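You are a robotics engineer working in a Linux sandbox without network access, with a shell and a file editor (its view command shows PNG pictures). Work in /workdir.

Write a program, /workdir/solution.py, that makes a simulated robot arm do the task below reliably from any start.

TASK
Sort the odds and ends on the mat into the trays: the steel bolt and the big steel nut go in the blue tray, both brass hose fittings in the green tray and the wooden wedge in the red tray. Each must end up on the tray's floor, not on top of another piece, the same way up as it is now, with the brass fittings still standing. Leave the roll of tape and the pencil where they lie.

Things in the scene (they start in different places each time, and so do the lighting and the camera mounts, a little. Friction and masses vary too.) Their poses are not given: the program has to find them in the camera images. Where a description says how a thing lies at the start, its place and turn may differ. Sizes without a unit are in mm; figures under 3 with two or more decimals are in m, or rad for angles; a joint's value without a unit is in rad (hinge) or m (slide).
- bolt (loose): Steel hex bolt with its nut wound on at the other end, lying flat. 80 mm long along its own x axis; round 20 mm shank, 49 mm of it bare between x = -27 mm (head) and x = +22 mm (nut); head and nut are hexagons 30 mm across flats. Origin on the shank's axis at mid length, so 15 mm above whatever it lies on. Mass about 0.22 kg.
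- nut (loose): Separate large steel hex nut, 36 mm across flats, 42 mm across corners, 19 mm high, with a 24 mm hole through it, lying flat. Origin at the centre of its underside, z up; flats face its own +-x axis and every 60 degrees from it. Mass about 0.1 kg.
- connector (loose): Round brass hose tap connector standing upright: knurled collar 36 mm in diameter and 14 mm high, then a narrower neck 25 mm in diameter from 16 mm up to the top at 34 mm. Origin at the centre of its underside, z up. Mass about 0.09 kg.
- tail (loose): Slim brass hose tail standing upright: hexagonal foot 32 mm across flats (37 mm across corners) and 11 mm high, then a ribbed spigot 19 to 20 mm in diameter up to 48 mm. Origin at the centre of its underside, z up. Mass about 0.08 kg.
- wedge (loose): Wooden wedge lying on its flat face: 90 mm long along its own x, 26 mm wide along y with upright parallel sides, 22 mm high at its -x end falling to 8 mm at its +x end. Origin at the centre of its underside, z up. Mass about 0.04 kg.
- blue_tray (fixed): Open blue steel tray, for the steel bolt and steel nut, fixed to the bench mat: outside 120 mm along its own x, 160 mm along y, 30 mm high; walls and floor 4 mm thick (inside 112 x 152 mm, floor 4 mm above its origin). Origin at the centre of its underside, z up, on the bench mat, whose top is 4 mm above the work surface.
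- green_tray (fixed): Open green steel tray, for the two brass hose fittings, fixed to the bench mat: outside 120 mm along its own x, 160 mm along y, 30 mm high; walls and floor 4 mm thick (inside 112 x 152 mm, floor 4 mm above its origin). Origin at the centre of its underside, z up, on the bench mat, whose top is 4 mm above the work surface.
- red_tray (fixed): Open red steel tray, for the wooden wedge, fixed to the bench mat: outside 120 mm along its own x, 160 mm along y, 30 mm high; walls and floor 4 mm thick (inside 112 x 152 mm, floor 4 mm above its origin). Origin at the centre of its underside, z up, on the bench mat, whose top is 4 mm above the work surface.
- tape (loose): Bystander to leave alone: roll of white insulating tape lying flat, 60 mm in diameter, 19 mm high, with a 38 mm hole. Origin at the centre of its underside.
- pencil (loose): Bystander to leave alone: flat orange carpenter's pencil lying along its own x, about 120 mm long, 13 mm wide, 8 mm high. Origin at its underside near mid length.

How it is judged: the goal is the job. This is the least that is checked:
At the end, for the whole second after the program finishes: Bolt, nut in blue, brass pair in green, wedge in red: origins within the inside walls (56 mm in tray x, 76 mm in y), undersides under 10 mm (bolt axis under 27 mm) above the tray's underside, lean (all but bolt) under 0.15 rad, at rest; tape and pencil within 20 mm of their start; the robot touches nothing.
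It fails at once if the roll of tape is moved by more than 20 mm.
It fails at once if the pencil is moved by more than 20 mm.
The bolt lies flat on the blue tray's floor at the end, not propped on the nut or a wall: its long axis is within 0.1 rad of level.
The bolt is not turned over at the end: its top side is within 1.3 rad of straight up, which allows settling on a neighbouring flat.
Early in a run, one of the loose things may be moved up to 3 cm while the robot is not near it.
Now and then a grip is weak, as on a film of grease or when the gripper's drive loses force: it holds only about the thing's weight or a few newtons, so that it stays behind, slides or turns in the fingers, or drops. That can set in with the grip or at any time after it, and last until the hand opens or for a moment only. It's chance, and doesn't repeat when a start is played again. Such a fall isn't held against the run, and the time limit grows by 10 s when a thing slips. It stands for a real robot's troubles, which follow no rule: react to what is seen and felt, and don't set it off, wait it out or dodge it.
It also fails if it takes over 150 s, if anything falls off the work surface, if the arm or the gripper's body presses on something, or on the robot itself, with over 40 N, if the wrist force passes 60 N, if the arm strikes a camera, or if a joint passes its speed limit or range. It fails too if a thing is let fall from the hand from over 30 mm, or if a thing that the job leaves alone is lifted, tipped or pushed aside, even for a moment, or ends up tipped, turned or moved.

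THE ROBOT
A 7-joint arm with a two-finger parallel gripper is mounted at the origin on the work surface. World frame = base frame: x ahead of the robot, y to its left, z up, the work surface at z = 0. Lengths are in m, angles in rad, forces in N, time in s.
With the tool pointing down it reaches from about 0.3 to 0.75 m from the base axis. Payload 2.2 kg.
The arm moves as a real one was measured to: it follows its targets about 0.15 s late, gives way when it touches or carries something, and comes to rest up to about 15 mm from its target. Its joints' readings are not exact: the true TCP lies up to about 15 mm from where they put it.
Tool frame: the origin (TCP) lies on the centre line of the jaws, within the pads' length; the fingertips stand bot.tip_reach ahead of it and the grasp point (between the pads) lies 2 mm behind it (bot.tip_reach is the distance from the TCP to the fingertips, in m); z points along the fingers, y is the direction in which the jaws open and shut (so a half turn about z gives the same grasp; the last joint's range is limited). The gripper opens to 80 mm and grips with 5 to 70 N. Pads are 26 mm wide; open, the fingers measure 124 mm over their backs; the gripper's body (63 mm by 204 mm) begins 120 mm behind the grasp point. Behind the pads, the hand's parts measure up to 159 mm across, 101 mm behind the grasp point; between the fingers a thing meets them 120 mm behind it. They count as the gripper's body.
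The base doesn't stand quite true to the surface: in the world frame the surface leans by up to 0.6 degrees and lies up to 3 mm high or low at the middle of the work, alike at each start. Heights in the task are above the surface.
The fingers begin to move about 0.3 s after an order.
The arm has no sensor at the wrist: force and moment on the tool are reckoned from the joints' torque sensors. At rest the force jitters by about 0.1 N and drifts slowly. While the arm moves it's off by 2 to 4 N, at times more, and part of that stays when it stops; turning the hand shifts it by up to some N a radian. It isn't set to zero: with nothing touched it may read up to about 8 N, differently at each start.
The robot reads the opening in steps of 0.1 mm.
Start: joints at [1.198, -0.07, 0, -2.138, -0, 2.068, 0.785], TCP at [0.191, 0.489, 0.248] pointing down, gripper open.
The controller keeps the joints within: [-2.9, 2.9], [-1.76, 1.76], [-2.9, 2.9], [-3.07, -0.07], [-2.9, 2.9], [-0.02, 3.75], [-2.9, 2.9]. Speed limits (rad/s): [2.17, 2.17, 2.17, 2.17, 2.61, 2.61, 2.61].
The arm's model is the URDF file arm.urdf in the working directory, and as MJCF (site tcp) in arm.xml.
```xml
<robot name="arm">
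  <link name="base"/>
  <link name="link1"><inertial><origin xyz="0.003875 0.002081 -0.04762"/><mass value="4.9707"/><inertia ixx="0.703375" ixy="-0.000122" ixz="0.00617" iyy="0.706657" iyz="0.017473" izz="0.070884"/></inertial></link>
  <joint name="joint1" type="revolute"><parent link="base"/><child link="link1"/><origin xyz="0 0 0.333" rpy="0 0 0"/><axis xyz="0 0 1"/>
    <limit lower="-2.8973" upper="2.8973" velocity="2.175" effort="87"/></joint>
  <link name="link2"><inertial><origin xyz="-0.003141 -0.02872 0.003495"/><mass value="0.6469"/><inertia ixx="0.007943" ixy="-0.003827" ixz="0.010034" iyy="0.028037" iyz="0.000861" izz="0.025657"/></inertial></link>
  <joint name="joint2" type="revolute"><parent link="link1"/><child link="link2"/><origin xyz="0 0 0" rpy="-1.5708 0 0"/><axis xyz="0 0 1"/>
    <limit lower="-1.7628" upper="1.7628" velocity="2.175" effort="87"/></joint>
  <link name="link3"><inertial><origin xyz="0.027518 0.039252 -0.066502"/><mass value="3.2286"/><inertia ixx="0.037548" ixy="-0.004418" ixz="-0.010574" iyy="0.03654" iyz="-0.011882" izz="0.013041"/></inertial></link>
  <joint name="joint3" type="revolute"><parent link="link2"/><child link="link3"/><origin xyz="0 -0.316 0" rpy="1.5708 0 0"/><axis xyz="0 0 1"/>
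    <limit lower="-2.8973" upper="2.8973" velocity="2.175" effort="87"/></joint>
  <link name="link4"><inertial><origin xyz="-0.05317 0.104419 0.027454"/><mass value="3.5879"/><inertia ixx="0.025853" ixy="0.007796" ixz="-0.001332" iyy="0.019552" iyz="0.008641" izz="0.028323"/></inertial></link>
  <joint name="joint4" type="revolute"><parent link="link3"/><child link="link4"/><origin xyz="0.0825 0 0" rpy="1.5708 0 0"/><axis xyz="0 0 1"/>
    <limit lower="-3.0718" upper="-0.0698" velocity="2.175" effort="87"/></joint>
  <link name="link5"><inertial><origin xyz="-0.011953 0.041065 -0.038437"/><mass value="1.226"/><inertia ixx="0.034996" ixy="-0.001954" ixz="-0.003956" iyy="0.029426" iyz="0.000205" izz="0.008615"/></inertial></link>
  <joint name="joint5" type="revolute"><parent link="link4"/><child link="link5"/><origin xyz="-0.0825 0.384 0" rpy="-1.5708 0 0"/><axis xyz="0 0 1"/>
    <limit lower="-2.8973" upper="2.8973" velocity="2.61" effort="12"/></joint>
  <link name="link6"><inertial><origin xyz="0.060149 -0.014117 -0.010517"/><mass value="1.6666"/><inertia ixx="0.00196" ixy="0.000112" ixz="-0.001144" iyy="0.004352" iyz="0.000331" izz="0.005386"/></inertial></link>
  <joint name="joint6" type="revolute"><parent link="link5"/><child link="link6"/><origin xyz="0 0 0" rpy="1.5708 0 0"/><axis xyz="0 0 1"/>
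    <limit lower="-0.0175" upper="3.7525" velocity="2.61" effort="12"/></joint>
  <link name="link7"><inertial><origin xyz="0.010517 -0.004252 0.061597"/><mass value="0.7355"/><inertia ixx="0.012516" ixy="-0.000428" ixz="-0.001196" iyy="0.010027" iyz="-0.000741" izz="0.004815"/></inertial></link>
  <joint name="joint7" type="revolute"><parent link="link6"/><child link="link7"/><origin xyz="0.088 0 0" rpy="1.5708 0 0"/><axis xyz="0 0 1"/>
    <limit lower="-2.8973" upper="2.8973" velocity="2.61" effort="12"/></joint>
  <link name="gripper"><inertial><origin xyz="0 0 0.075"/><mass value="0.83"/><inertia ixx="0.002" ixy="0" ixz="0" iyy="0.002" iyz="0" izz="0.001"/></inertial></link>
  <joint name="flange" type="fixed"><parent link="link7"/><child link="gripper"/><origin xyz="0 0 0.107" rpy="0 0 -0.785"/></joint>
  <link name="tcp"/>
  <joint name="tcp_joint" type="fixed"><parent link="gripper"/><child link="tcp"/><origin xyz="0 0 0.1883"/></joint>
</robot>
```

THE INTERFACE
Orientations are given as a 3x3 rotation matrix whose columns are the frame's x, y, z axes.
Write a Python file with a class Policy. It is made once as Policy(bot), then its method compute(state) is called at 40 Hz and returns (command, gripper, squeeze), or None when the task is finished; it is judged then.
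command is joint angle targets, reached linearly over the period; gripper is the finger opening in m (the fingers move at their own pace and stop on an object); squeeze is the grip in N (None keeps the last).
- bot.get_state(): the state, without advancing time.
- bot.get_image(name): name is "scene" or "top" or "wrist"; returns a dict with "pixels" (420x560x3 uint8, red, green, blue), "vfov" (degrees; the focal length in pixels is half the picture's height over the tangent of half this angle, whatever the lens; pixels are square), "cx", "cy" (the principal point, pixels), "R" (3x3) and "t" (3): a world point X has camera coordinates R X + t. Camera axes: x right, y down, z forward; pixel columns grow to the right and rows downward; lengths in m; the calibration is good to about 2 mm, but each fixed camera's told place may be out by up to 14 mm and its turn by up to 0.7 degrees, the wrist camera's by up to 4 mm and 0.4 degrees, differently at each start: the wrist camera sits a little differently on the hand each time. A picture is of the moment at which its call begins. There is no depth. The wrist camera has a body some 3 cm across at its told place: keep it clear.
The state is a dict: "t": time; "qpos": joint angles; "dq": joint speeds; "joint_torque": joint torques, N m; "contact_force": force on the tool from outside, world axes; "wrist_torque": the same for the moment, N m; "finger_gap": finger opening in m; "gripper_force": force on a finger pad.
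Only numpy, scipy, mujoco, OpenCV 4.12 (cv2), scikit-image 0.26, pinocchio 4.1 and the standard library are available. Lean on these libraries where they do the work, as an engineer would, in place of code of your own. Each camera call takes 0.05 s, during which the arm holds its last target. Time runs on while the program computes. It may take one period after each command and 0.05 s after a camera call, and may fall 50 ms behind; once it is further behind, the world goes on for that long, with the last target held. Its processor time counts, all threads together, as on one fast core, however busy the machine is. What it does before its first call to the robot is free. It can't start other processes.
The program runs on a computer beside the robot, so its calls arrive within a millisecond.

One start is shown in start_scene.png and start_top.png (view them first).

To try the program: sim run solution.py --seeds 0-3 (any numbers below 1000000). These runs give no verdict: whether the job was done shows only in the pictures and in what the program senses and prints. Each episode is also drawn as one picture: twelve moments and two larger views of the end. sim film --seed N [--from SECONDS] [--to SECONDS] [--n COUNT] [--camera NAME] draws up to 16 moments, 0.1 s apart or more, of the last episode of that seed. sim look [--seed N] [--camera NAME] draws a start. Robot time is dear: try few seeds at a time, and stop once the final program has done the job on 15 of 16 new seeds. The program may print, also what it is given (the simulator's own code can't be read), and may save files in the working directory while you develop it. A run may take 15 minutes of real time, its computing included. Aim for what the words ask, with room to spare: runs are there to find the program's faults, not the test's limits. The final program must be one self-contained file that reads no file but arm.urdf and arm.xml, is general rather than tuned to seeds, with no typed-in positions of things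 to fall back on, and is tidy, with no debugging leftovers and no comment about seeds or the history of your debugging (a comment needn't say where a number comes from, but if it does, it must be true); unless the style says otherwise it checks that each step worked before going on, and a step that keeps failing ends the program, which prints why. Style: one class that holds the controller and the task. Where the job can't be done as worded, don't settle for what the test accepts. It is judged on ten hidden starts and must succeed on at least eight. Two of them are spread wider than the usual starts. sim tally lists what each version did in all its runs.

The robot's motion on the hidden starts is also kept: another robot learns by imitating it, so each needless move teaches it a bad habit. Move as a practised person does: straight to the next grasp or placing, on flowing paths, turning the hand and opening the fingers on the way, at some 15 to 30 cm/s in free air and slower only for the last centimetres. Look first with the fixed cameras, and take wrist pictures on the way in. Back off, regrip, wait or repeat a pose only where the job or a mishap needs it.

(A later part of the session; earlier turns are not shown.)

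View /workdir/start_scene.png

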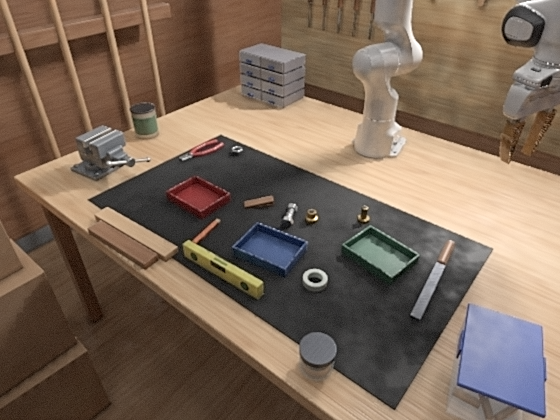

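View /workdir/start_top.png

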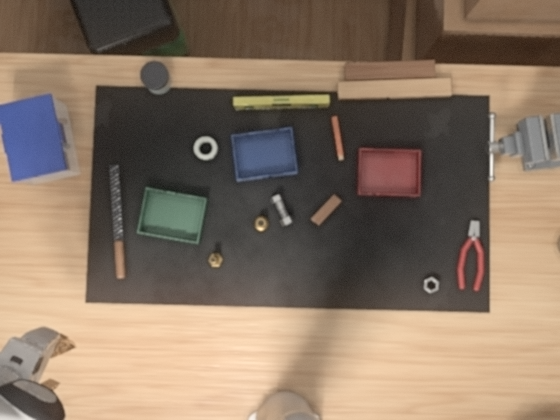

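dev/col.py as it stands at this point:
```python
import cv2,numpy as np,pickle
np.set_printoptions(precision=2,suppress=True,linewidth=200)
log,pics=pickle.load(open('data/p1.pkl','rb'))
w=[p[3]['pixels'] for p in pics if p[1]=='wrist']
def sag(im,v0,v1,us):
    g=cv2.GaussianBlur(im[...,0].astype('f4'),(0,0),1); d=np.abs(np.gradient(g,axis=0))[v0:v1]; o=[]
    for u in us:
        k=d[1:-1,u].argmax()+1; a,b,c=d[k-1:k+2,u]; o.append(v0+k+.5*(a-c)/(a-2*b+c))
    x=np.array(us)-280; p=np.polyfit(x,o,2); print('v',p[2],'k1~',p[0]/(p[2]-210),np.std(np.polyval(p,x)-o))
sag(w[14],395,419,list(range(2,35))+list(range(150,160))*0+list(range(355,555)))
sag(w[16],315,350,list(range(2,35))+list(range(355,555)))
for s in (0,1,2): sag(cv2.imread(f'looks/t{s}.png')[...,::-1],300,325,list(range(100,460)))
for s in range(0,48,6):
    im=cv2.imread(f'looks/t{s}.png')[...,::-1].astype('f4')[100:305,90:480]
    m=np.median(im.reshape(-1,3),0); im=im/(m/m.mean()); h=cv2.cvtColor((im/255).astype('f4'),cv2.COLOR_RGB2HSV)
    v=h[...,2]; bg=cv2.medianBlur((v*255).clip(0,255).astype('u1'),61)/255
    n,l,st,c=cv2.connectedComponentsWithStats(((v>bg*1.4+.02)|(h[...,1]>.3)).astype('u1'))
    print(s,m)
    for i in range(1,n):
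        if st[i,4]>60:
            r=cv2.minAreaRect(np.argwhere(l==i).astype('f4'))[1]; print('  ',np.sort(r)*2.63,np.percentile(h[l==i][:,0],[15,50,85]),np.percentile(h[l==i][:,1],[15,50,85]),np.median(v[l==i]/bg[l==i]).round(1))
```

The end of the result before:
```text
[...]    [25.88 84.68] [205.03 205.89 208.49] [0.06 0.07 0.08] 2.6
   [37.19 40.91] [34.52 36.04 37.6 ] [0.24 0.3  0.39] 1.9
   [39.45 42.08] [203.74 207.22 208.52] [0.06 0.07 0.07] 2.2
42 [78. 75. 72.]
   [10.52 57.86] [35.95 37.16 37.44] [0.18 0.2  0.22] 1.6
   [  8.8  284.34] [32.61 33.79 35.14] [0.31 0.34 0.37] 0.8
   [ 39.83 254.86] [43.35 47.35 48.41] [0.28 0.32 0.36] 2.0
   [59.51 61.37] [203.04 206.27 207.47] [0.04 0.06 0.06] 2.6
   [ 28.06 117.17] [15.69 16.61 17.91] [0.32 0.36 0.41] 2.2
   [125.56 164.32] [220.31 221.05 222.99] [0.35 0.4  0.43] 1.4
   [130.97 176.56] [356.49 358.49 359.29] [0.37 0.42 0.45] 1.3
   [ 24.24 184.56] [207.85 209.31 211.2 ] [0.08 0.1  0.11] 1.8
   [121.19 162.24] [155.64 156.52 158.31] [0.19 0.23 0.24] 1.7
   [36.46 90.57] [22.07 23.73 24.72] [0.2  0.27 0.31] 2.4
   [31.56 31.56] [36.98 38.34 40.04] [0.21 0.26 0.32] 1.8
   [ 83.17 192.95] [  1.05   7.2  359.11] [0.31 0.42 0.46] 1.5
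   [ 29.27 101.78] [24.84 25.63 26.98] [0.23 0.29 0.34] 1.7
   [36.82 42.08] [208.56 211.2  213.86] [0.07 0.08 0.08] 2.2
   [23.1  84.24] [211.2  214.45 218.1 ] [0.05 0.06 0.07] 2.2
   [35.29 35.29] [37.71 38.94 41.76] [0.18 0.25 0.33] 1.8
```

```bash
cd /workdir; cat > solution.py <<'E'
"""Sort a bolt, a nut, two brass fittings and a wedge into three trays.

Seeing: each thing is a few convex solids. A colour template finds it roughly, and its edges then
update one Kalman filter that holds the things' places and the errors of cameras, joints and bench.
Moving: the hand follows a sum of overlapping smooth strokes, so lifting, crossing, turning,
descending and the corrections from wrist pictures all blend into one path.
"""
import itertools
from types import SimpleNamespace as Record

import cv2
import mujoco
import numpy as np
from scipy.spatial import ConvexHull, cKDTree
from scipy.spatial.transform import Rotation

PERIOD = 0.025
TIME_LIMIT = 146.0
MAT, FLOOR = 0.004, 0.008           # tops of the mat and of a tray's floor above the work surface
TRAY_INSIDE = np.array([0.056, 0.076])
TRAY_OF = {"bolt": "blue", "nut": "blue", "connector": "green", "tail": "green", "wedge": "red"}
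MAX_TRIES = 5

# Hand and pace.
PAD_HALF_WIDTH = 0.013
MAX_OPENING = 0.08
SQUEEZE = 35.0
CRUISE, CLIMB, CREEP, TURN = 0.27, 0.18, 0.035, 1.3     # m/s, m/s, m/s, rad/s

# The arm acts as springs and dampers on joints and flange, with dry friction and a delay.
JOINT_STIFFNESS = np.diag([40.0, 30, 50, 25, 35, 25, 10])
JOINT_DAMPING = np.diag([4.0, 6, 5, 5, 3, 2, 1])
FLANGE_STIFFNESS = np.diag([750.0] * 3 + [15] * 3)
FLANGE_DAMPING = np.diag([37.0] * 3 + [2] * 3)
FRICTION = np.array([1.0, 1.5, 0.8, 0.75, 0.6, 0.8, 0.35])
DELAY = 0.09

# The filter's state: these errors, then x, y and yaw of each thing.
JOINTS, SLACK, MOUNT, TOP, BENCH = (np.arange(a, b) for a, b in
                                    itertools.pairwise([0, 7, 13, 19, 25, 28]))
SLACK_SIGMA = np.repeat([0.0015, 0.003], 3)     # hand's error that joint offsets don't explain
PRIOR_SIGMA = np.r_[[0.006] * 7, SLACK_SIGMA, np.repeat([0.002, 0.003, 0.008, 0.007], 3),
                    0.002, 0.006, 0.006]

# Hue and its half width in degrees, and the saturations between which the colour fades in.
COLOURS = {"red": (358, 14, 0.15, 0.3), "green": (152, 35, 0.08, 0.16),
           "blue": (220, 20, 0.2, 0.32), "brass": (42, 15, 0.1, 0.22), "wood": (22, 11, 0.1, 0.22)}


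class Failure(Exception):
    """The job can't be carried on."""


def wrap(angle, period=2 * np.pi):
    return (angle + period / 2) % period - period / 2


def fade(value, low, high):
    return np.clip((value - low) / (high - low), 0, 1)


def turn(*vector):
    return cv2.Rodrigues(np.array(vector, float))[0]


def hand_rotation(yaw, pitch=0.0):
    return turn(0, 0, yaw) @ np.diag([1.0, -1, -1]) @ turn(0, pitch, 0)


def twists(point):
    """Maps a shift of `point` and a turn about it to the same motion told at the world's origin."""
    x, y, z = point
    matrix = np.eye(6)
    matrix[:3, 3:] = [[0, -z, y], [z, 0, -x], [-y, x, 0]]
    return matrix


def progress(stroke, t):
    """Share of a stroke done at time t: a steady speed between two smooth ramps."""
    def ramped(s):
        u = np.clip(s / stroke.ramp, 0, 1)
        return stroke.ramp * (u ** 3 - u ** 4 / 2) + np.maximum(s - stroke.ramp, 0)
    return (ramped(t - stroke.start) - ramped(t - stroke.start - stroke.span)) / stroke.span


def stroke(delta, start, span, ramp):
    span = max(span, 0.05)
    return Record(delta=np.array(delta, float), start=start, span=span, ramp=ramp,
                  time=span + ramp)


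def prism(radius, sides, low, high):
    angle = (np.arange(sides) + 0.5) * 2 * np.pi / sides
    return np.array([[radius * np.cos(a), radius * np.sin(a), z] for z in (low, high) for a in angle])


def box(x, y, high):
    return np.array(list(itertools.product((-x, x), (-y, y), (0, high))))


def shape(kind, colour, parts, period=2 * np.pi, step=0.003, **details):
    """Convex parts, with points along their edges and the normals of the faces that meet there."""
    rows, planes = [], []
    for index, corners in enumerate(parts):
        hull = ConvexHull(corners)
        planes.append(np.unique(hull.equations.round(6), axis=0))
        for face, neighbours in enumerate(hull.neighbors):
            for k, other in enumerate(neighbours):
                first, second = hull.equations[[face, other], :3]
                if other > face and first @ second < 0.999:
                    a, b = corners[np.delete(hull.simplices[face], k)]
                    length = np.linalg.norm(b - a)
                    count = max(1, round(length / step))
                    rows += [np.r_[a + (b - a) * (i + 0.5) / count, (b - a) / length, first, second,
                                   index] for i in range(count)]
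    rows, corners = np.array(rows), np.vstack(parts)
    defaults = dict(hole=None, outline=rows[:, :3], lying=False, pair=None)
    return Record(kind=kind, colour=colour, parts=parts, period=period, planes=planes,
                  points=rows[:, :3], tangents=rows[:, 3:6], first=rows[:, 6:9],
                  second=rows[:, 9:12], part=rows[:, 12], corners=corners,
                  height=corners[:, 2].max(), radius=np.hypot(*corners[:, :2].T).max(),
                  **{**defaults, **details})


def make_shapes():
    """A piece is gripped `width` wide at `grip`, the fingertips' place in its own frame; the
    hand's yaw is the piece's plus `grip_yaw` plus any multiple of `grip_step`."""
    def along_x(part):
        return part[:, [2, 1, 0]] + [0, 0, 0.015]

    wedge = box(0.045, 0.013, 0.022)
    wedge[(wedge[:, 0] > 0) & (wedge[:, 2] > 0), 2] = 0.008
    rim = np.array([[x, y, 0.03] for x in np.arange(-0.06, 0.061, 0.004)
                    for y in np.arange(-0.08, 0.081, 0.004) if abs(x) > 0.055 or abs(y) > 0.075])
    round_grip = dict(grip_yaw=0.0, grip_step=np.pi / 12)
    shapes = [shape(colour, colour, [box(0.06, 0.08, 0.03)], np.pi, 0.007, outline=rim)
              for colour in ("blue", "green", "red")]
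    shapes += [
        shape("wedge", "wood", [wedge], mass=0.04,
              width=0.026, grip=(-0.006, 0, 0.003), grip_yaw=0.0, grip_step=np.pi),
        shape("tape", "grey", [prism(0.03, 24, 0, 0.019)], 0, hole=prism(0.019, 24, 0.018, 0.019)),
        shape("pencil", "wood", [box(0.06, 0.0065, 0.008)], np.pi),
        shape("nut", "grey", [prism(0.0208, 6, 0, 0.019)], np.pi / 3, mass=0.1,
              hole=prism(0.0139, 6, 0.018, 0.019),
              width=0.036, grip=(0, 0, 0.004), grip_yaw=np.pi / 2, grip_step=np.pi / 3),
        shape("bolt", "grey", [along_x(prism(0.0173, 6, -0.04, -0.027)), along_x(prism(0.01, 16, -0.027, 0.022)),
                               along_x(prism(0.0173, 6, 0.022, 0.038))], mass=0.22,
              width=0.02, grip=(0, 0, 0.004), grip_yaw=0.0, grip_step=np.pi),
        shape("connector", "brass", [prism(0.018, 24, 0, 0.014), prism(0.0125, 20, 0.014, 0.034)], 0,
              mass=0.09, width=0.025, grip=(0, 0, 0.019), **round_grip),
        shape("tail", "brass", [prism(0.0185, 6, 0, 0.011), prism(0.0098, 16, 0.011, 0.048)], np.pi / 3,
              mass=0.08, width=0.02, grip=(0, 0, 0.017), **round_grip)]
    return {s.kind: s for s in shapes}


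def make_finger(side):
    """The last centimetres of a finger, in the tool frame, with the jaws shut."""
    corners = [[x * half, side * y, z] for z, half, thick in ((0.0148, 0.0118, 0.0015), (-0.04, 0.0125, 0.026))
               for x in (-1, 1) for y in (0, thick)]
    finger = shape("finger", "finger", [np.array(corners)], step=0.002, side=side)
    for field in ("tangents", "first", "second", "part", "points"):
        setattr(finger, field, getattr(finger, field)[finger.points[:, 2] > -0.015])
    return finger


class Policy:
    def __init__(self, bot):
        cv2.setNumThreads(1)
        self.bot = bot
        self.model = mujoco.MjModel.from_xml_path("arm.xml")
        self.data = mujoco.MjData(self.model)
        self.shapes = make_shapes()
        self.fingers = [make_finger(side) for side in (-1, 1)]

        self.things = [Record(shape=s, index=len(PRIOR_SIGMA) + 3 * i + np.arange(3), level=MAT,
                              known=False, sightings=0, misses=0, tries=0, votes={}, placed=False)
                       for i, s in enumerate(self.shapes.values())]
        self.trays = {t.shape.kind: t for t in self.things[:3]}
        self.pieces = [t for t in self.things if t.shape.kind in TRAY_OF]
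        self.x = np.zeros(len(PRIOR_SIGMA) + 3 * len(self.things))
        self.cov = np.diag(np.r_[PRIOR_SIGMA, np.ones(3 * len(self.things))] ** 2)
        self.finger_sightings = 0

        self.state = bot.get_state()
        self.now = self.state["t"]
        self.q_ref = self.state["qpos"].copy()
        position, rotation = self.forward(self.q_ref)
        # The hand's reference (x, y, z, yaw, pitch) is told as the joints' readings tell it.
        self.origin = np.r_[position, np.arctan2(rotation[1, 0], rotation[0, 0]), 0]
        self.strokes = []
        self.history = [(self.now, self.q_ref)]
        self.bias_torque = np.zeros(7)
        self.opening = MAX_OPENING
        self.held = None
        self.lead = 0.0
        self.last_view = Record(time=-1.0, position=position, rotation=rotation)
        self.seeing = iter(())
        self.task = self.run()

    def compute(self, state):
        self.state, self.now = state, state["t"]
        try:
            if self.now > TIME_LIMIT:
                raise Failure("out of time")
            next(self.task)
        except StopIteration:
            return None
        except Failure as failure:
            print(f"Stopped: {failure}")
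            return None
        if next(self.seeing, "idle") == "idle":
            self.seeing = None or iter(())
            self.busy = False
        return self.servo(), self.opening, SQUEEZE

    # ------------------------------------------------------------------ the arm

    def forward(self, q):
        self.data.qpos[:] = q
        mujoco.mj_kinematics(self.model, self.data)
        return self.data.site_xpos[0].copy(), self.data.site_xmat[0].reshape(3, 3).copy()

    def jacobian(self, point):
        """Of a point on the hand, at the joint angles last given to forward()."""
        matrix = np.zeros((6, 7))
        mujoco.mj_comPos(self.model, self.data)
        mujoco.mj_jac(self.model, self.data, matrix[:3], matrix[3:], point, self.model.nbody - 1)
        return matrix

    def inverse(self, pose, q, steps=2):
        """Joint angles near q for a pose, with the third joint drawn toward zero."""
        q, goal = q.copy(), hand_rotation(*pose[3:])
        for _ in range(steps):
            position, rotation = self.forward(q)
            error = np.r_[pose[:3] - position, cv2.Rodrigues(goal @ rotation.T)[0].ravel(), -q[2]]
            matrix = np.vstack([self.jacobian(position), np.eye(7)[2]])
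            step = np.linalg.solve(matrix.T @ matrix + 1e-5 * np.eye(7), matrix.T @ error)
            q += step / max(1, np.abs(step).max() / 0.5)
        return np.clip(q, self.model.jnt_range[:, 0] + 0.05, self.model.jnt_range[:, 1] - 0.05)

    def joints_for(self, pose):
        bearing = np.arctan2(pose[1], pose[0])
        guess = np.array([bearing, 0.3, 0, -2.2, 0, 2.5, 0.785 + bearing - pose[3]])
        return self.inverse(pose, guess, 6)

    def servo(self):
        """Joint targets: the reference, led so as to make up for damping, friction and load."""
        now = self.bot.get_state()["t"]
        q = self.inverse(self.reference(now + PERIOD + self.lead), self.q_ref)
        speed = (self.inverse(self.reference(now + 2 * PERIOD + self.lead), q) - q) / PERIOD
        self.q_ref = q
        self.history = self.history[-20:] + [(now + PERIOD + self.lead, q)]
        self.lead = 0.0
        times, angles = map(np.array, zip(*self.history))
        expected = np.array([np.interp(self.now - DELAY, times, a) for a in angles.T])
        error = expected - self.state["qpos"]

        position, _ = self.forward(q)
        flange, tool = self.jacobian(self.data.xpos[-1]), self.jacobian(position)
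        stiffness = JOINT_STIFFNESS + flange.T @ FLANGE_STIFFNESS @ flange
        damping = JOINT_DAMPING + flange.T @ FLANGE_DAMPING @ flange
        self.bias_torque = np.clip(self.bias_torque + 2.0 * PERIOD * stiffness @ error,
                                   -1.5 * FRICTION, 1.5 * FRICTION)
        torque = damping @ speed + FRICTION * np.tanh(speed / 0.03) + self.bias_torque
        if self.held:
            torque += tool[2] * 9.81 * self.held.shape.mass
        target = q + np.linalg.solve(stiffness, torque) + 0.5 * error
        return np.clip(target, self.model.jnt_range[:, 0] + 0.02, self.model.jnt_range[:, 1] - 0.02)

    def reference(self, t, strokes=None):
        strokes = self.strokes if strokes is None else strokes
        return self.origin + sum(np.multiply.outer(progress(s, t), s.delta) for s in strokes)

    def destination(self):
        return self.origin + sum(s.delta for s in self.strokes)

    def time_left(self):
        return max([s.start + s.time - self.now for s in self.strokes], default=0.0)

    def brake(self):
        """Ends every stroke as soon as its ramp allows."""
        self.strokes = [s for s in self.strokes if s.start < self.now]
        for s in self.strokes:
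            span = min(s.span, max(self.now + PERIOD - s.start, 0.05))
            s.delta, s.span, s.time = s.delta * span / s.span, span, span + s.ramp

    def freeze(self):
        """Stays where the hand now is, on touching something."""
        self.origin = np.r_[self.reference(self.now)[:2], self.forward(self.state["qpos"])[0][2],
                            self.reference(self.now)[3:]]
        self.strokes = []
        self.history = [(self.now, self.state["qpos"])]

    def finish_move(self):
        while self.time_left() > -DELAY and self.strokes:
            yield

    # ------------------------------------------------------------------ the estimate

    def hand(self, q, x):
        """The tool's true pose for readings q, and its derivative by the state."""
        position, rotation = self.forward(q + x[JOINTS])
        derivative = np.zeros((6, len(x)))
        derivative[:, JOINTS] = twists(position) @ self.jacobian(position)
        derivative[:, SLACK] = twists(position)
        return position + x[SLACK[:3]], turn(*x[SLACK[3:]]) @ rotation, derivative

    def camera(self, view, x):
        """A camera's true pose and its derivative by the state."""
        if view.name == "top":
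            position, rotation, error = view.position, view.rotation, TOP
            derivative = np.zeros((6, len(x)))
        else:
            position, rotation, derivative = self.hand(view.q, x)
            position, rotation, error = position + rotation @ view.position, rotation @ view.rotation, MOUNT
        derivative[:, error] = twists(position) @ np.kron(np.eye(2), rotation)
        return position + rotation @ x[error[:3]], rotation @ turn(*x[error[3:]]), derivative

    def bench(self, xy):
        return self.x[BENCH] @ [1, xy[0] - 0.5, xy[1]]

    def pose(self, thing, x=None):
        """A thing's pose and its derivative by the state."""
        x = self.x if x is None else x
        px, py, yaw = x[thing.index]
        lever = np.array([1, px - 0.5, py])
        level = 0 if thing.shape.kind in self.trays else 1
        position = np.array([px, py, x[BENCH] @ lever + (thing.level if level else MAT)])
        derivative = np.zeros((6, len(x)))
        derivative[[0, 1, 5], thing.index] = 1
        derivative[2, BENCH] = lever
        derivative[[3, 4], BENCH[[2, 1]]] = 1, -1
        rotation = turn(x[BENCH[2]], -x[BENCH[1]], 0) @ turn(0, 0, yaw)
        return position, rotation, twists(position) @ derivative

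    def put(self, thing, place, sigma):
        """Starts a thing's estimate afresh."""
        self.x[thing.index] = place
        self.cov[thing.index, :] = self.cov[:, thing.index] = 0
        self.cov[thing.index, thing.index] = np.array([sigma, sigma, 20 * sigma]) ** 2
        thing.known, thing.sightings, thing.misses = True, 0, 0
        if thing.shape.kind in TRAY_OF:
            thing.level = FLOOR if self.tray_at(place[:2]) else MAT

    def tray_at(self, xy):
        for kind, tray in self.trays.items():
            position, rotation, _ = self.pose(tray)
            if np.all(np.abs((xy - position[:2]) @ rotation[:2, :2]) < TRAY_INSIDE):
                return kind
        return None

    def to_readings(self, pose):
        """The reference that puts the hand at a true pose."""
        q = self.joints_for(pose)
        told, told_rotation = self.forward(q)
        true, true_rotation, _ = self.hand(q, self.x)
        twist = cv2.Rodrigues(true_rotation @ told_rotation.T)[0][2, 0]
        return pose - np.r_[true - told, twist, 0]

    # ------------------------------------------------------------------ pictures

    def take(self, name):
        state = self.bot.get_state()
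        image = self.bot.get_image(name)
        pixels = image["pixels"]
        focal = pixels.shape[0] / 2 / np.tan(np.radians(image["vfov"]) / 2)
        rotation = np.array(image["R"]).T
        view = Record(name=name, q=state["qpos"], gap=state["finger_gap"], time=state["t"],
                      rotation=rotation, position=-rotation @ image["t"],
                      lens=np.array([[focal, 0, image["cx"]], [0, focal, image["cy"]], [0, 0, 1]]),
                      clear=np.ones(pixels.shape[:2], np.uint8))

        # The mat serves as the grey card, and its local brightness as the background.
        small = cv2.resize(pixels, None, fx=0.25, fy=0.25, interpolation=cv2.INTER_AREA)
        hsv = cv2.cvtColor(small, cv2.COLOR_RGB2HSV)
        mat = (hsv[..., 1] < 50) & (hsv[..., 2] < 150)
        grey = np.median(small[mat], axis=0) + 0.5 if mat.any() else np.full(3, 80.0)
        view.pixels = cv2.transform(pixels.astype(np.float32), np.diag(grey.mean() / grey))
        background = np.where(hsv[..., 1] < 50, hsv[..., 2], grey.max()).astype(np.uint8)
        background = cv2.medianBlur(background, 15 if name == "top" else 31)
        view.background = cv2.resize(background, pixels.shape[1::-1])
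        if name == "wrist":
            self.attach_to_hand(view)
        return view

    def attach_to_hand(self, view):
        """Tells a wrist picture's pose in the tool frame and masks what the hand hides."""
        position, rotation = self.forward(view.q)
        view.position, view.rotation = rotation.T @ (view.position - position), rotation.T @ view.rotation
        travelled = (np.linalg.norm(position - self.last_view.position) + 0.01
                     + 0.1 * np.linalg.norm(rotation - self.last_view.rotation))
        kept = np.exp(-travelled / 0.4)
        self.x[SLACK] *= kept
        self.cov[SLACK, :] *= kept
        self.cov[:, SLACK] *= kept
        self.cov[SLACK, SLACK] += (1 - kept ** 2) * SLACK_SIGMA ** 2
        self.last_view = Record(time=view.time, position=position, rotation=rotation)

        solids = [np.array([[x, side * (view.gap / 2 + y), z] for x in (-0.014, 0.014)
                            for z, thick in ((0.017, 0.003), (-0.03, 0.028), (-0.11, 0.046))
                            for y in (0, thick)]) for side in (-1, 1)]
        if self.held:
            solids.append(self.held.shape.corners @ self.held.in_hand[1].T + self.held.in_hand[0])
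        position, rotation, _ = self.hand(view.q, self.x)
        camera = self.camera(view, self.x)
        for solid in solids:
            outline = self.project(view, camera, solid @ rotation.T + position)
            cv2.fillConvexPoly(view.clear, cv2.convexHull(outline.astype(np.int32)), 0)
        view.clear = cv2.erode(view.clear, np.ones((7, 7), np.uint8))

    @staticmethod
    def project(view, camera, points):
        rays = (points - camera[0]) @ camera[1] @ view.lens.T
        return rays[:, :2] / np.maximum(rays[:, 2:], 0.01)

    @staticmethod
    def unhidden(view, pixels):
        inside = np.all((pixels > 4) & (pixels < np.array(view.clear.shape[::-1]) - 5), axis=1)
        inside[inside] = view.clear[tuple(pixels[inside, ::-1].round().astype(int).T)] > 0
        return inside

    def share_in_view(self, view, thing):
        position, rotation, _ = self.pose(thing)
        points = thing.shape.points[::3] @ rotation.T + position
        return self.unhidden(view, self.project(view, self.camera(view, self.x), points)).mean()

    @staticmethod
    def likeness(colour, pixels, background):
        """How much each pixel looks like a colour, from 0 to 1."""
        hue, saturation, value = cv2.split(cv2.cvtColor(pixels, cv2.COLOR_RGB2HSV))
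        bright = fade(value / (background + np.float32(5)), 1.1, 1.6)
        if colour == "grey":
            return bright * (1 - fade(saturation, 0.15, 0.3))
        centre, half, low, high = COLOURS[colour]
        match = fade(np.abs(wrap(hue - centre, 360)), half + 3, half - 3) * fade(saturation, low, high)
        return match * (0.5 + 0.5 * bright) if colour in ("brass", "wood") else match

    def search(self, view, form, centre, radius, yaws, others=()):
        """Best (score, place) of a shape within `radius` of `centre`, clear of `others`, by
        matching its outline to the picture as it falls on a level plane through the shape."""
        cell = max(0.0015, radius / 200, form.radius / 40)
        half = int((form.radius + 0.03) / cell)
        reach = int(radius / cell)
        size = 2 * (reach + half) + 1
        floor = self.bench(centre) + MAT
        level = floor + form.height * (1.0 if form.hole is not None else 0.5)
        corner = centre - (reach + half) * cell
        eye, rotation, _ = self.camera(view, self.x)
        warp = view.lens @ rotation.T @ np.c_[[cell, 0, 0], [0, cell, 0], np.r_[corner, level] - eye]
        pixels, background, clear = (
            cv2.warpPerspective(layer, warp, (size, size), flags=cv2.WARP_INVERSE_MAP | cv2.INTER_LINEAR)
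            for layer in (view.pixels, view.background, view.clear))
        cue = np.where(clear, self.likeness(form.colour, pixels, background), 0.2).astype(np.float32)

        def draw(canvas, corners, origin, value):
            flat = eye[:2] + (corners - eye)[:, :2] * (level - eye[2]) / (corners - eye)[:, 2:]
            hull = cv2.convexHull(((flat - origin) / cell * 16).astype(np.int32))
            cv2.fillConvexPoly(canvas, hull, value, shift=4)

        for other in others:
            position, rotation, _ = self.pose(other)
            draw(cue, other.shape.corners @ rotation.T + position, corner, 0)
        best = (-1.0, None)
        margin = cv2.getStructuringElement(cv2.MORPH_ELLIPSE, (2 * int(0.008 / cell) + 1,) * 2)
        for yaw in yaws:
            inside = np.zeros((2 * half + 1,) * 2, np.float32)
            rotation, position, origin = turn(0, 0, yaw), np.r_[centre, floor], centre - half * cell
            if form.hole is None:
                for part in form.parts:
                    draw(inside, part @ rotation.T + position, origin, 1)
            else:
                draw(inside, form.corners[form.corners[:, 2] > 0] @ rotation.T + position, origin, 1)
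                draw(inside, form.hole @ rotation.T + position, origin, 0)
            around = cv2.dilate(inside, margin) - inside
            scores = cv2.matchTemplate(cue, inside / inside.sum() - around / around.sum(), cv2.TM_CCORR)
            _, score, _, cell_index = cv2.minMaxLoc(scores)
            if score > best[0]:
                best = (score, np.r_[centre + (np.array(cell_index) - reach) * cell, yaw])
        return best

    @staticmethod
    def visible_edges(form, eye):
        """Edge points that an eye in the shape's frame sees, their tangents, and their outward
        directions (zero on a crease)."""
        rays = eye - form.points
        first, second = (np.sum(rays * n, axis=1) > 0 for n in (form.first, form.second))
        rim = first != second
        keep = rim
        if form.colour in ("grey", "wood"):
            keep = rim | (first & second & (np.sum(form.first * form.second, axis=1) < 0.7))
        points, rays, part = form.points[keep], rays[keep], form.part[keep]
        seen = np.ones(len(points), bool)
        for index, planes in enumerate(form.planes if len(form.planes) > 1 else ()):
            outside, rate = points @ planes[:, :3].T + planes[:, 3] - 2e-4, rays @ planes[:, :3].T
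            crossing = -outside / np.where(np.abs(rate) < 1e-9, 1e-9, rate)
            enter = np.where(rate < 0, crossing, 0).max(axis=1).clip(0)
            leave = np.where(rate >= 0, crossing, 1).min(axis=1)
            seen &= (part == index) | (enter > leave)
        outward = (form.first + form.second) * rim[:, None]
        edges = np.c_[form.points, form.tangents, outward][keep][seen]
        if form.hole is not None:
            a = form.hole[len(form.hole) // 2:]
            b = np.roll(a, 1, axis=0)
            along = (b - a) / np.linalg.norm(b - a, axis=1, keepdims=True)
            edges = np.vstack([edges] + [np.c_[a + (b - a) * s, along, -(a + b) * [1, 1, 0]]
                                         for s in (0.25, 0.5, 0.75)])
        return edges[:, :3], edges[:, 3:6], edges[:, 6:]

    def edge_offsets(self, view, colour, pixels, normals, radius):
        """Distance along each normal to the picture's edge, and that edge's strength (0 to 1)."""
        steps = np.arange(-np.ceil(radius) - 1, np.ceil(radius) + 1.1, 0.5)
        grid = (pixels[:, None] + steps[:, None] * normals[:, None]).astype(np.float32)
        profile = cv2.remap(view.pixels, grid, None, cv2.INTER_LINEAR, borderMode=cv2.BORDER_REPLICATE)
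        if colour in self.trays:
            tint = {"red": [1, -0.5, -0.5], "green": [-1.5, 1.5, 0], "blue": [-0.8, -0.2, 1]}[colour]
            if radius > 4:
                profile = 60 * self.likeness(colour, profile, 0)
            else:
                profile = profile @ np.array(tint, np.float32)
            slope = 2 * (profile[:, :-2] - profile[:, 2:]).clip(0)
        else:
            slope = np.linalg.norm(profile[:, :-2] - profile[:, 2:], axis=2) / 1.7
        steps = steps[1:-1]
        rows = np.arange(len(pixels))
        peak = 1 + (slope * np.exp(-0.5 * (steps / radius) ** 2))[:, 1:-1].argmax(axis=1)
        before, top, after = (slope[rows, peak + k] for k in (-1, 0, 1))
        refined = 0.25 * (before - after) / np.minimum(before - 2 * top + after, -1e-3)
        return steps[peak] + refined.clip(-0.25, 0.25), fade(top, 5, 20) * (top >= np.maximum(before, after))

    def fit(self, view, form, locate, guess, radii):
        """Iterated Kalman update from a shape's edges, starting at the state `guess`.
        locate(x) gives the shape's pose. `support` is the share of edge points that were met."""
        x = guess
        for radius in radii:
            position, rotation, moves = locate(x)
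            camera = eye, axes, camera_moves = self.camera(view, x)
            points, tangents, outward = self.visible_edges(form, rotation.T @ (eye - position))
            points = points @ rotation.T + position
            pixels = self.project(view, camera, points)
            usable = self.unhidden(view, pixels)
            if usable.sum() < 12:
                return None
            points, pixels, rays = points[usable], pixels[usable], points[usable] - eye
            across = np.cross(rays, tangents[usable] @ rotation.T)
            side = np.sign(np.sum(across * (outward[usable] @ rotation.T), axis=1))
            across *= np.where(side < 0, -1, 1)[:, None]
            across /= np.linalg.norm((across @ axes)[:, :2], axis=1, keepdims=True) + 1e-12
            offset, strength = self.edge_offsets(view, form.colour, pixels, (across @ axes)[:, :2], radius)

            # Pixels per unit of motion relative to the camera, and per pixel of swelling by blur.
            gain = across * (view.lens[0, 0] / (rays @ axes[:, 2]))[:, None]
            rows = np.c_[gain, np.cross(points, gain), np.abs(side)]
            relative = np.vstack([moves - camera_moves, np.zeros(len(x))])
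            prior = relative @ self.cov @ relative.T
            prior[6, 6] = 0.5 ** 2
            innovation, miss = offset + rows @ (relative @ (x - self.x)), offset
            for scale in (radius, radius / 2, radius / 3):
                weight = strength / (1 + (miss / scale) ** 2) ** 2 * min(1, 12 / len(rows)) / 0.5 ** 2
                information = rows.T @ (weight[:, None] * rows)
                solver = np.linalg.inv(np.eye(7) + information @ prior)
                pull = solver @ (rows.T @ (weight * innovation))
                miss = innovation - rows @ (prior @ pull)
            spread = self.cov @ relative.T
            x = self.x + spread @ pull
        return Record(x=x, cov=self.cov - spread @ solver @ information @ spread.T,
                      support=np.mean(strength * np.exp(-0.5 * (miss / 0.7) ** 2)),
                      surprise=pull @ prior @ pull)

    def accept(self, result):
        self.x, self.cov = result.x, (result.cov + result.cov.T) / 2

    def fit_thing(self, view, thing, form, place, radii):
        guess = self.x.copy()
        guess[thing.index] = place
        return self.fit(view, form, lambda x: self.pose(thing, x), guess, radii)

    def uncertainty(self, view, thing):
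        """Standard deviation of a thing's place as seen from a camera."""
        position, _, moves = self.pose(thing)
        relative = (twists(-position) @ (moves - self.camera(view, self.x)[2]))[:2]
        return np.sqrt(np.linalg.eigvalsh(relative @ self.cov @ relative.T)[-1])

    def see_tray(self, view, tray):
        radius = max(3.0, 2500 * self.uncertainty(view, tray))
        radii = [r for r in (radius, radius / 2.5) if r > 4] + [4, 2.5]
        result = self.fit_thing(view, tray, tray.shape, self.x[tray.index], radii)
        if result and result.support > 0.4 and result.surprise < 30:
            self.accept(result)
            tray.sightings += 1

    def see_fingers(self, view):
        """The fingertips show how the wrist camera sits on the hand."""
        bare = Record(**{**vars(view), "clear": np.ones_like(view.clear)})
        for finger in self.fingers:
            def locate(x):
                position, rotation, moves = self.hand(view.q, x)
                return position + rotation[:, 1] * finger.side * view.gap / 2, rotation, moves
            result = self.fit(bare, finger, locate, self.x, (6, 3, 2))
            if result and result.support > 0.65 and result.surprise < 20:
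                self.accept(result)
                self.finger_sightings += 1

    def see_loose(self, view, thing):
        """Finds a loose thing near its last place, and settles which way round and, of the two
        fittings, which one it is."""
        form, expected = thing.shape, self.x[thing.index].copy()
        sigma = self.uncertainty(view, thing)
        place = expected
        if not thing.placed:
            turns = (0,) if not form.period else np.arange(-2, 3) * 0.2
            others = [t for t in self.things[3:] if t is not thing and t.sightings and t is not self.held
                      and t.shape.colour == form.colour]
            score, place = self.search(view, form, expected[:2], 0.035 + 2 * sigma, expected[2] + turns, others)
            if score < 0.3:
                thing.misses += 1
                return
            yield
        options = [(form, 0.0)]
        if thing.sightings < 3 and not thing.placed:
            if form.period == 2 * np.pi:
                options.append((form, np.pi))
            if form.colour == "brass":
                options = [(self.shapes["connector"], 0.0)] + [(self.shapes["tail"], a) for a in (0, 0.35, -0.35)]
        saved = self.x.copy(), self.cov.copy(), thing.sightings
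        results = []
        for option, flip in options:
            self.x, self.cov = saved[0].copy(), saved[1].copy()
            self.x[thing.index[2]] += flip
            if np.linalg.norm(place[:2] - expected[:2]) > 0.005 + 3 * sigma or abs(place[2] - expected[2]) > 0.3:
                self.put(thing, place + [0, 0, flip], 0.01)
            self.cov[thing.index, thing.index] += np.array([3e-4, 3e-4, 0.03]) ** 2
            result = self.fit_thing(view, thing, option, place + [0, 0, flip], (5, 3, 2))
            if result:
                results.append((result.support, option, result))
        self.x, self.cov, thing.sightings = saved
        support, option, result = max(results, key=lambda r: r[0], default=(0, None, None))
        if support < 0.35:
            thing.misses += 1
            return
        self.accept(result)
        if option.kind != form.kind:
            twin = next(p for p in self.pieces if p.shape.kind == option.kind)
            if twin.placed:
                return
            twin.shape = form
        thing.shape = option
        thing.sightings += 1
        thing.misses = 0

    def wrist_look(self, things):
        """Takes a wrist picture and works through it, a little in each period."""
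        self.lead = PERIOD
        yield
        view = self.take("wrist")
        if self.finger_sightings < 6 and not self.held:
            self.see_fingers(view)
        for tray in self.trays.values():
            if self.share_in_view(view, tray) > 0.35:
                self.see_tray(view, tray)
        for thing in things:
            if thing is not self.held and self.share_in_view(view, thing) > 0.8:
                yield
                yield from self.see_loose(view, thing)

    busy = False

    def glance(self, things, interval=0.3):
        if not self.busy and self.now > self.last_view.time + interval:
            self.busy, self.seeing = True, self.wrist_look(things)

    def survey(self):
        """Finds everything in a picture from above; what else lies on the mat is clutter."""
        view = self.top_view = self.take("top")
        hsv = cv2.cvtColor(view.pixels, cv2.COLOR_RGB2HSV)
        dark = ((hsv[..., 1] < 0.15) & (hsv[..., 2] < 150)).astype(np.uint8)
        dark = cv2.morphologyEx(dark, cv2.MORPH_OPEN, np.ones((9, 9), np.uint8))
        mat = max(cv2.findContours(dark, cv2.RETR_EXTERNAL, cv2.CHAIN_APPROX_SIMPLE)[0], key=cv2.contourArea)
        view.clear = cv2.fillConvexPoly(np.zeros_like(dark), cv2.convexHull(mat), 1)
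        for thing in self.things:
            form = thing.shape
            yaws = np.arange(0, min(form.period, np.pi) + 1e-6, 0.18)
            score, place = self.search(view, form, np.array([0.55, 0.0]), 0.52, yaws,
                                       [t for t in self.things if t.known])
            if score < 0.25:
                raise Failure(f"can't find the {form.kind}")
            self.put(thing, place, 0.05)
            result = self.fit_thing(view, thing, form, place, (3, 2, 2))
            if result:
                self.accept(result)
            self.cov[thing.index, thing.index] += np.array([0.0015, 0.0015, 0.02]) ** 2
        clutter = (((hsv[..., 2] > 1.5 * view.background) | (hsv[..., 1] > 0.3))
                   * cv2.erode(view.clear, np.ones((5, 5), np.uint8)))
        for thing in self.things:
            position, rotation, _ = self.pose(thing)
            outline = self.project(view, self.camera(view, self.x), thing.shape.corners @ rotation.T + position)
            hull = cv2.convexHull(outline.round().astype(np.int32))
            cv2.polylines(cv2.fillConvexPoly(clutter, hull, 0), [hull], True, 0, 7)
        clutter = cv2.morphologyEx(clutter, cv2.MORPH_OPEN, np.ones((2, 2), np.uint8))
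        self.clutter = np.argwhere(clutter[::2, ::2])[:, ::-1] * 2.0

    # ------------------------------------------------------------------ planning

    def obstacles(self, without):
        """Points on everything but one piece."""
        eye, rotation, _ = self.camera(self.top_view, self.x)
        rays = np.c_[self.clutter, np.ones(len(self.clutter))] @ np.linalg.inv(self.top_view.lens).T @ rotation.T
        clouds = [eye + rays * (0.015 - eye[2]) / rays[:, 2:] + [0, 0, 0.025]]
        for thing in self.things:
            if thing is not without and thing.known:
                position, rotation, _ = self.pose(thing)
                clouds.append(thing.shape.outline @ rotation.T + position)
        return np.vstack(clouds)

    def finger_room(self, points, pose, opening):
        """Least distance from the fingers, and the space they close through, to any point."""
        local = (points - pose[:3]) @ hand_rotation(*pose[3:])
        behind = self.bot.tip_reach - local[:, 2]
        thickness = 0.006 + 0.45 * behind.clip(0, 0.08)
        gaps = np.c_[np.abs(local[:, 0]) - PAD_HALF_WIDTH, np.abs(local[:, 1]) - opening / 2 - thickness, -behind]
        return np.min(np.linalg.norm(gaps.clip(0), axis=1) + gaps.max(axis=1).clip(None, 0), initial=1.0)

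    @staticmethod
    def hand_yaws(xy, first, step):
        """The yaws first + k step that the last joint reaches at xy with room to spare."""
        bearing = np.arctan2(xy[1], xy[0])
        low, high = bearing + 0.785 - 2.5, bearing + 0.785 + 2.5
        return first + step * np.arange(np.ceil((low - first) / step), np.floor((high - first) / step) + 1)

    def grasp_pose(self, piece, yaw):
        """The hand's pose on a piece, at the fitting yaw nearest to `yaw`."""
        position, rotation, _ = self.pose(piece)
        form = piece.shape
        if form.colour != "brass":
            yaw += wrap(self.x[piece.index[2]] + form.grip_yaw - yaw, form.grip_step)
        return np.r_[position + rotation @ form.grip + [0, 0, self.bot.tip_reach], yaw, 0]

    def plan_grasp(self, piece, yaw_now):
        """The grasp with room for the fingers that takes the least turning."""
        form, place = piece.shape, self.x[piece.index]
        points = self.obstacles(piece)
        points = points[np.linalg.norm(points[:, :2] - place[:2], axis=1) < 0.1]
        first = yaw_now if form.colour == "brass" else place[2] + form.grip_yaw
        plans = []
        for yaw in self.hand_yaws(place, first, form.grip_step):
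            pose = self.grasp_pose(piece, yaw)
            for spare in (0.024, 0.016, 0.01):
                room = self.finger_room(points, pose, form.width + spare)
                cost = (max(0.012 - room, 0) * 200 + max(0.003 - room, 0) * 600 + (0.024 - spare) * 80
                        + 0.3 * abs(yaw - yaw_now) + 0.15 * abs(yaw - np.arctan2(place[1], place[0])))
                plans.append(Record(cost=cost, yaw=yaw, room=room, opening=form.width + spare))
        return min(plans, key=lambda plan: plan.cost)

    def placing_pose(self, piece, spot, yaw):
        """The hand's pose that sets the held piece on its tray's floor at `spot` in the tray."""
        position, rotation, _ = self.pose(self.trays[TRAY_OF[piece.shape.kind]])
        floor = position + rotation @ np.r_[spot, FLOOR - MAT]
        return np.r_[floor - hand_rotation(yaw) @ piece.in_hand[0], yaw, 0]

    def plan_placing(self, piece, yaw_now):
        """The spot and yaw with room for piece and fingers, leaving room for a piece to come."""
        form, kind = piece.shape, TRAY_OF[piece.shape.kind]
        position, rotation, _ = self.pose(self.trays[kind])
        points = self.obstacles(piece)
        points = points[np.all(np.abs((points - position) @ rotation)[:, :2] < TRAY_INSIDE + 0.003, axis=1)]
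        shared = any(p is not piece and not p.placed and TRAY_OF[p.shape.kind] == kind for p in self.pieces)
        tree = cKDTree(points[:, :2])
        footprint = form.outline[::4] @ piece.in_hand[1].T + piece.in_hand[0]
        tray_yaw = np.arctan2(rotation[1, 0], rotation[0, 0])
        step = np.pi if shared and form.kind == "bolt" else np.pi / 8
        yaws = self.hand_yaws(position, tray_yaw, step)
        yaws = yaws[np.abs(yaws - yaw_now) < 1.75] if np.abs(yaws - yaw_now).min() < 1.75 else yaws
        spots = [(0, y) for y in (-0.036, 0.036)]
        if not shared:
            spots += [(0, 0)]
        plans = []
        for spot, yaw in itertools.product(spots, yaws):
            pose = self.placing_pose(piece, spot, yaw)
            room = min(self.finger_room(points, pose, form.width + 0.012),
                       tree.query((footprint @ hand_rotation(yaw).T + pose[:3])[:, :2])[0].min())
            cost = (max(0.016 - room, 0) * 200 + 0.3 * abs(yaw - yaw_now)
                    + 0.1 * abs(yaw - np.arctan2(pose[1], pose[0]))
                    + 2 * np.linalg.norm(pose[:2] - self.destination()[:2]))
            plans.append(Record(cost=cost, spot=spot, yaw=yaw, room=room))
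        return min(plans, key=lambda plan: plan.cost)

    def next_piece(self):
        """First piece of the shortest round that starts with one the fingers have room for."""
        waiting = [p for p in self.pieces if not p.placed]
        here = self.destination()
        free = [p for p in waiting if self.plan_grasp(p, here[3]).room > 0.005] or waiting

        def length(order):
            stops = [here[:2]]
            for piece in order:
                stops += [self.x[piece.index[:2]], self.x[self.trays[TRAY_OF[piece.shape.kind]].index[:2]]]
            return np.linalg.norm(np.diff(stops, axis=0), axis=1).sum()
        return min((o for o in itertools.permutations(waiting) if any(o[0] is p for p in free)), key=length)[0]

    def travel(self, goal, least_height, creep):
        """Lays out the strokes to a true pose: up, across and down, overlapping as far as the
        things below allow, with the last `creep` metres taken slowly."""
        start = self.origin = self.destination()
        self.strokes = []
        end = self.to_readings(goal)
        shift = end - goal
        points = self.obstacles(self.held) + shift[:3]
        hanging, radius = self.bot.tip_reach, 0.06
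        if self.held:
            hanging = max(hanging, self.held.in_hand[0][2])
        line = np.linspace(start[:2], end[:2], 25)
        near = cKDTree(points[:, :2]).query_ball_point(line, radius)
        ground = self.bench(goal) + shift[2] + 0.015
        safe = np.array([points[n, 2].max(initial=ground) for n in near]) + hanging + 0.01
        top = max(safe.max() + 0.008, least_height + shift[2], end[2] + creep + 0.01)

        across = (end - start) * [1, 1, 0, 1, 1]
        distance = np.linalg.norm(across[:2])
        cross = stroke(across, 0, max(distance / CRUISE, np.abs(across[3:]).max() / TURN), 0.45)
        rise = stroke([0, 0, top - start[2], 0, 0], 0, abs(top - start[2]) / CLIMB, 0.3)
        if top < start[2]:
            rise = stroke(rise.delta, 0, max(rise.span, cross.span), 0.45)
        fall = stroke([0, 0, end[2] + creep - top, 0, 0], 0, (top - end[2] - creep) / (0.7 * CLIMB), 0.35)

        def clear(strokes):
            times = np.arange(0, cross.start + cross.time, 0.02)
            share = progress(cross, times)
            swept = distance + 0.05 * abs(across[3])
            moving = np.minimum(share, 1 - share) * swept > 0.003
            heights = self.reference(times, strokes)[:, 2]
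            return np.all((heights >= np.interp(share, np.linspace(0, 1, len(safe)), safe))[moving])

        while cross.start < rise.time and not clear([rise]):
            cross.start += 0.04
        fall.start = max(cross.start + cross.time - fall.time + 0.1, rise.span)
        while fall.start < cross.start + cross.time and not clear([rise, fall]):
            fall.start += 0.04
        slow = stroke([0, 0, -creep, 0, 0], fall.start + fall.span + 0.1, creep / CREEP, 0.2)
        self.strokes = [rise, cross, fall, slow]
        for s in self.strokes:
            s.start += self.now
        return Record(arrival=cross.start + cross.time, descent=fall.start, creep=slow.start + 0.25,
                      safe=safe[-1])

    def steer(self, goal):
        """Bends the path under way so that it ends at a true pose."""
        change = self.to_readings(goal) - self.destination()
        size = max(np.linalg.norm(change[:3]), 0.1 * abs(change[3]))
        if size > 0.0005:
            self.strokes.append(stroke(change, self.now + PERIOD, size / 0.1, 0.3))

    # ------------------------------------------------------------------ the task

    def pushed(self, rest):
        return self.state["contact_force"][2] - rest

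    def pick(self, piece):
        """Goes for a piece, looking on the way in, and grips it. True if it is held."""
        plan = self.plan_grasp(piece, self.destination()[3])
        goal = self.grasp_pose(piece, plan.yaw)
        path = self.travel(goal, 0.115, 0.008)
        piece.sightings = min(piece.sightings, 1)
        fresh = piece.sightings
        rest, seen = self.state["contact_force"][2], None
        while self.time_left() > -DELAY:
            here = self.reference(self.now)
            above = here[2] - self.destination()[2]
            if here[2] > 0.075 or self.now > path.descent:
                self.opening = plan.opening
            if here[2] > 0.085 and above > 0.04:
                nearby = [t for t in self.things[3:] if t is not piece and (t.placed and not t.sightings or not t.placed and
                          np.linalg.norm(self.x[t.index[:2]] - goal[:2]) < 0.13 and t.sightings < 2)]
                far = np.linalg.norm(here[:2] - goal[:2]) > 0.2
                self.glance([piece] + nearby, 0.5 if far else 0.25)
            if not self.busy and seen != self.last_view.time:
                seen = self.last_view.time
                if self.now < path.descent:
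                    plan = self.plan_grasp(piece, plan.yaw)
                goal = self.grasp_pose(piece, plan.yaw)
                self.steer(goal)
            if self.now < path.descent + 0.2:
                rest += 0.3 * self.pushed(rest)
            elif self.pushed(rest) > 7:
                self.freeze()
                break
            yield
        self.opening = 0.0
        start = self.now
        gaps = []
        while self.now < start + 0.45 or np.ptp(gaps[-4:]) > 0.0003 and self.now < start + 1.5:
            gaps.append(self.state["finger_gap"])
            yield
        if abs(self.state["finger_gap"] - piece.shape.width) > 0.005:
            return False
        hand, axes, _ = self.hand(self.state["qpos"], self.x)
        position, rotation, _ = self.pose(piece)
        piece.in_hand = (axes.T @ (position - hand) * [1, 0, 1], axes.T @ rotation)
        piece.gap = self.state["finger_gap"]
        self.held = piece
        return True

    def place(self, piece):
        """Carries the held piece to its tray and sets it down by feel. False if it is lost."""
        plan = self.plan_placing(piece, self.destination()[3])
        press = np.array([0, 0, 0.004, 0, 0])
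        path = self.travel(self.placing_pose(piece, plan.spot, plan.yaw) - press, 0, 0.016)
        rest, seen = self.state["contact_force"][2], self.last_view.time
        while self.time_left() > -DELAY:
            if self.state["finger_gap"] < piece.gap - 0.006:
                return False
            if path.arrival - 1.0 < self.now < path.descent:
                self.glance([], 0.45)
            if not self.busy and seen != self.last_view.time:
                seen = self.last_view.time
                self.steer(self.placing_pose(piece, plan.spot, plan.yaw) - press)
            if self.now < path.descent + 0.2:
                rest += 0.3 * self.pushed(rest)
            elif self.pushed(rest) > (4.5 if self.now > path.creep else 8):
                self.freeze()
                break
            yield
        hand, axes, _ = self.hand(self.state["qpos"], self.x)
        rotation = axes @ piece.in_hand[1]
        self.put(piece, np.r_[(hand + axes @ piece.in_hand[0])[:2], np.arctan2(rotation[1, 0], rotation[0, 0])], 0.003)
        self.held, self.opening = None, piece.gap + 0.012
        start = self.now
        while self.state["finger_gap"] < piece.gap + 0.004 and self.now < start + 1.0:
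            yield
        piece.placed = True
        return True

    def run(self):
        self.survey()
        yield
        while not all(p.placed for p in self.pieces):
            piece = self.next_piece()
            if not ((yield from self.pick(piece)) and (yield from self.place(piece))):
                raise Failure(f"lost the {piece.shape.kind}")
        self.strokes.append(stroke([0, 0, 0.08, 0, 0], self.now, 0.08 / CLIMB, 0.3))
        yield from self.finish_move()
E
cat > dev/offline.py <<'E'
import sys,pickle,time,cv2,numpy as np
sys.path.insert(0,'.')
import solution as S
np.set_printoptions(precision=1,suppress=True,linewidth=220)
class Bot:
    tip_reach=.017
    def get_state(s): return s.st
    def get_image(s,n): return s.im
def overlay(P,view,raw,k=2):
    im=cv2.resize(raw[:,:,::-1],None,fx=k,fy=k,interpolation=cv2.INTER_CUBIC)
    cam=P.camera(view,P.x); L=[(t.shape,*P.pose(t)[:2]) for t in P.things if t.known and t is not P.held]
    if view.name=='wrist':
        p,R,_=P.hand(view.q,P.x); L+=[(f,p+R[:,1]*f.side*view.gap/2,R) for f in P.fingers]
    for f,p,R in L:
        pts=P.visible_edges(f,R.T@(cam[0]-p))[0]@R.T+p
        for u in (P.project(view,cam,pts)+.5)*k-.5:
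            if abs(u).max()<5000: cv2.circle(im,tuple(u.round().astype(int).tolist()),1,(0,255,0) if f.kind!='tail' else (255,0,255),-1)
    for c in cv2.findContours(view.clear,cv2.RETR_LIST,cv2.CHAIN_APPROX_SIMPLE)[0]: cv2.polylines(im,[c*k],True,(255,255,0))
    return im
class V(S.Policy):
    def fit(s,view,form,*a):
        t=time.process_time(); r=super().fit(view,form,*a)
        print(f'   fit {form.kind} '+(f'{r.support:.2f}/{r.surprise:.0f}' if r else 'none')+f' {1e3*(time.process_time()-t):.0f}ms',end=''); return r
    def search(s,view,form,*a):
        t=time.process_time(); r=super().search(view,form,*a); print(f'\n   search {form.kind} {r[0]:.2f} {1e3*(time.process_time()-t):.0f}ms',end=''); return r
    def take(s,n):
        t=time.process_time(); s.view=super().take(n); print(f' take {1e3*(time.process_time()-t):.0f}ms',end=''); return s.view
if __name__=='__main__':
    log,pics=pickle.load(open('data/p1.pkl','rb'))
    b=Bot(); _,_,b.st,b.im=pics[0]; P=V(b); P.survey(); ims=[overlay(P,P.view,b.im['pixels'])]
    for tag,n,b.st,b.im in pics[3:]:
        if n!='wrist' or tag=='gap': continue
        print('\n',tag,end=''); list(P.wrist_look(P.things[3:])); ims.append(overlay(P,P.view,b.im['pixels']))
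        print('\n',P.x[:28]*1e3)
        p,R,_=P.hand(b.st['qpos'],P.x); print('tip above mat',(p[2]-.017-P.bench(p)-.004)*1e3)
    a=[ims[i] for i in (0,1,4,6,8,11)]
    cv2.imwrite('m.png',np.vstack([np.hstack(a[i:i+2]) for i in range(0,6,2)]))
E
sed -i 's/expected\[2\] + turns/expected[2] + np.array(turns)/' solution.py
OMP_NUM_THREADS=1 OPENBLAS_NUM_THREADS=1 python dev/offline.py
```

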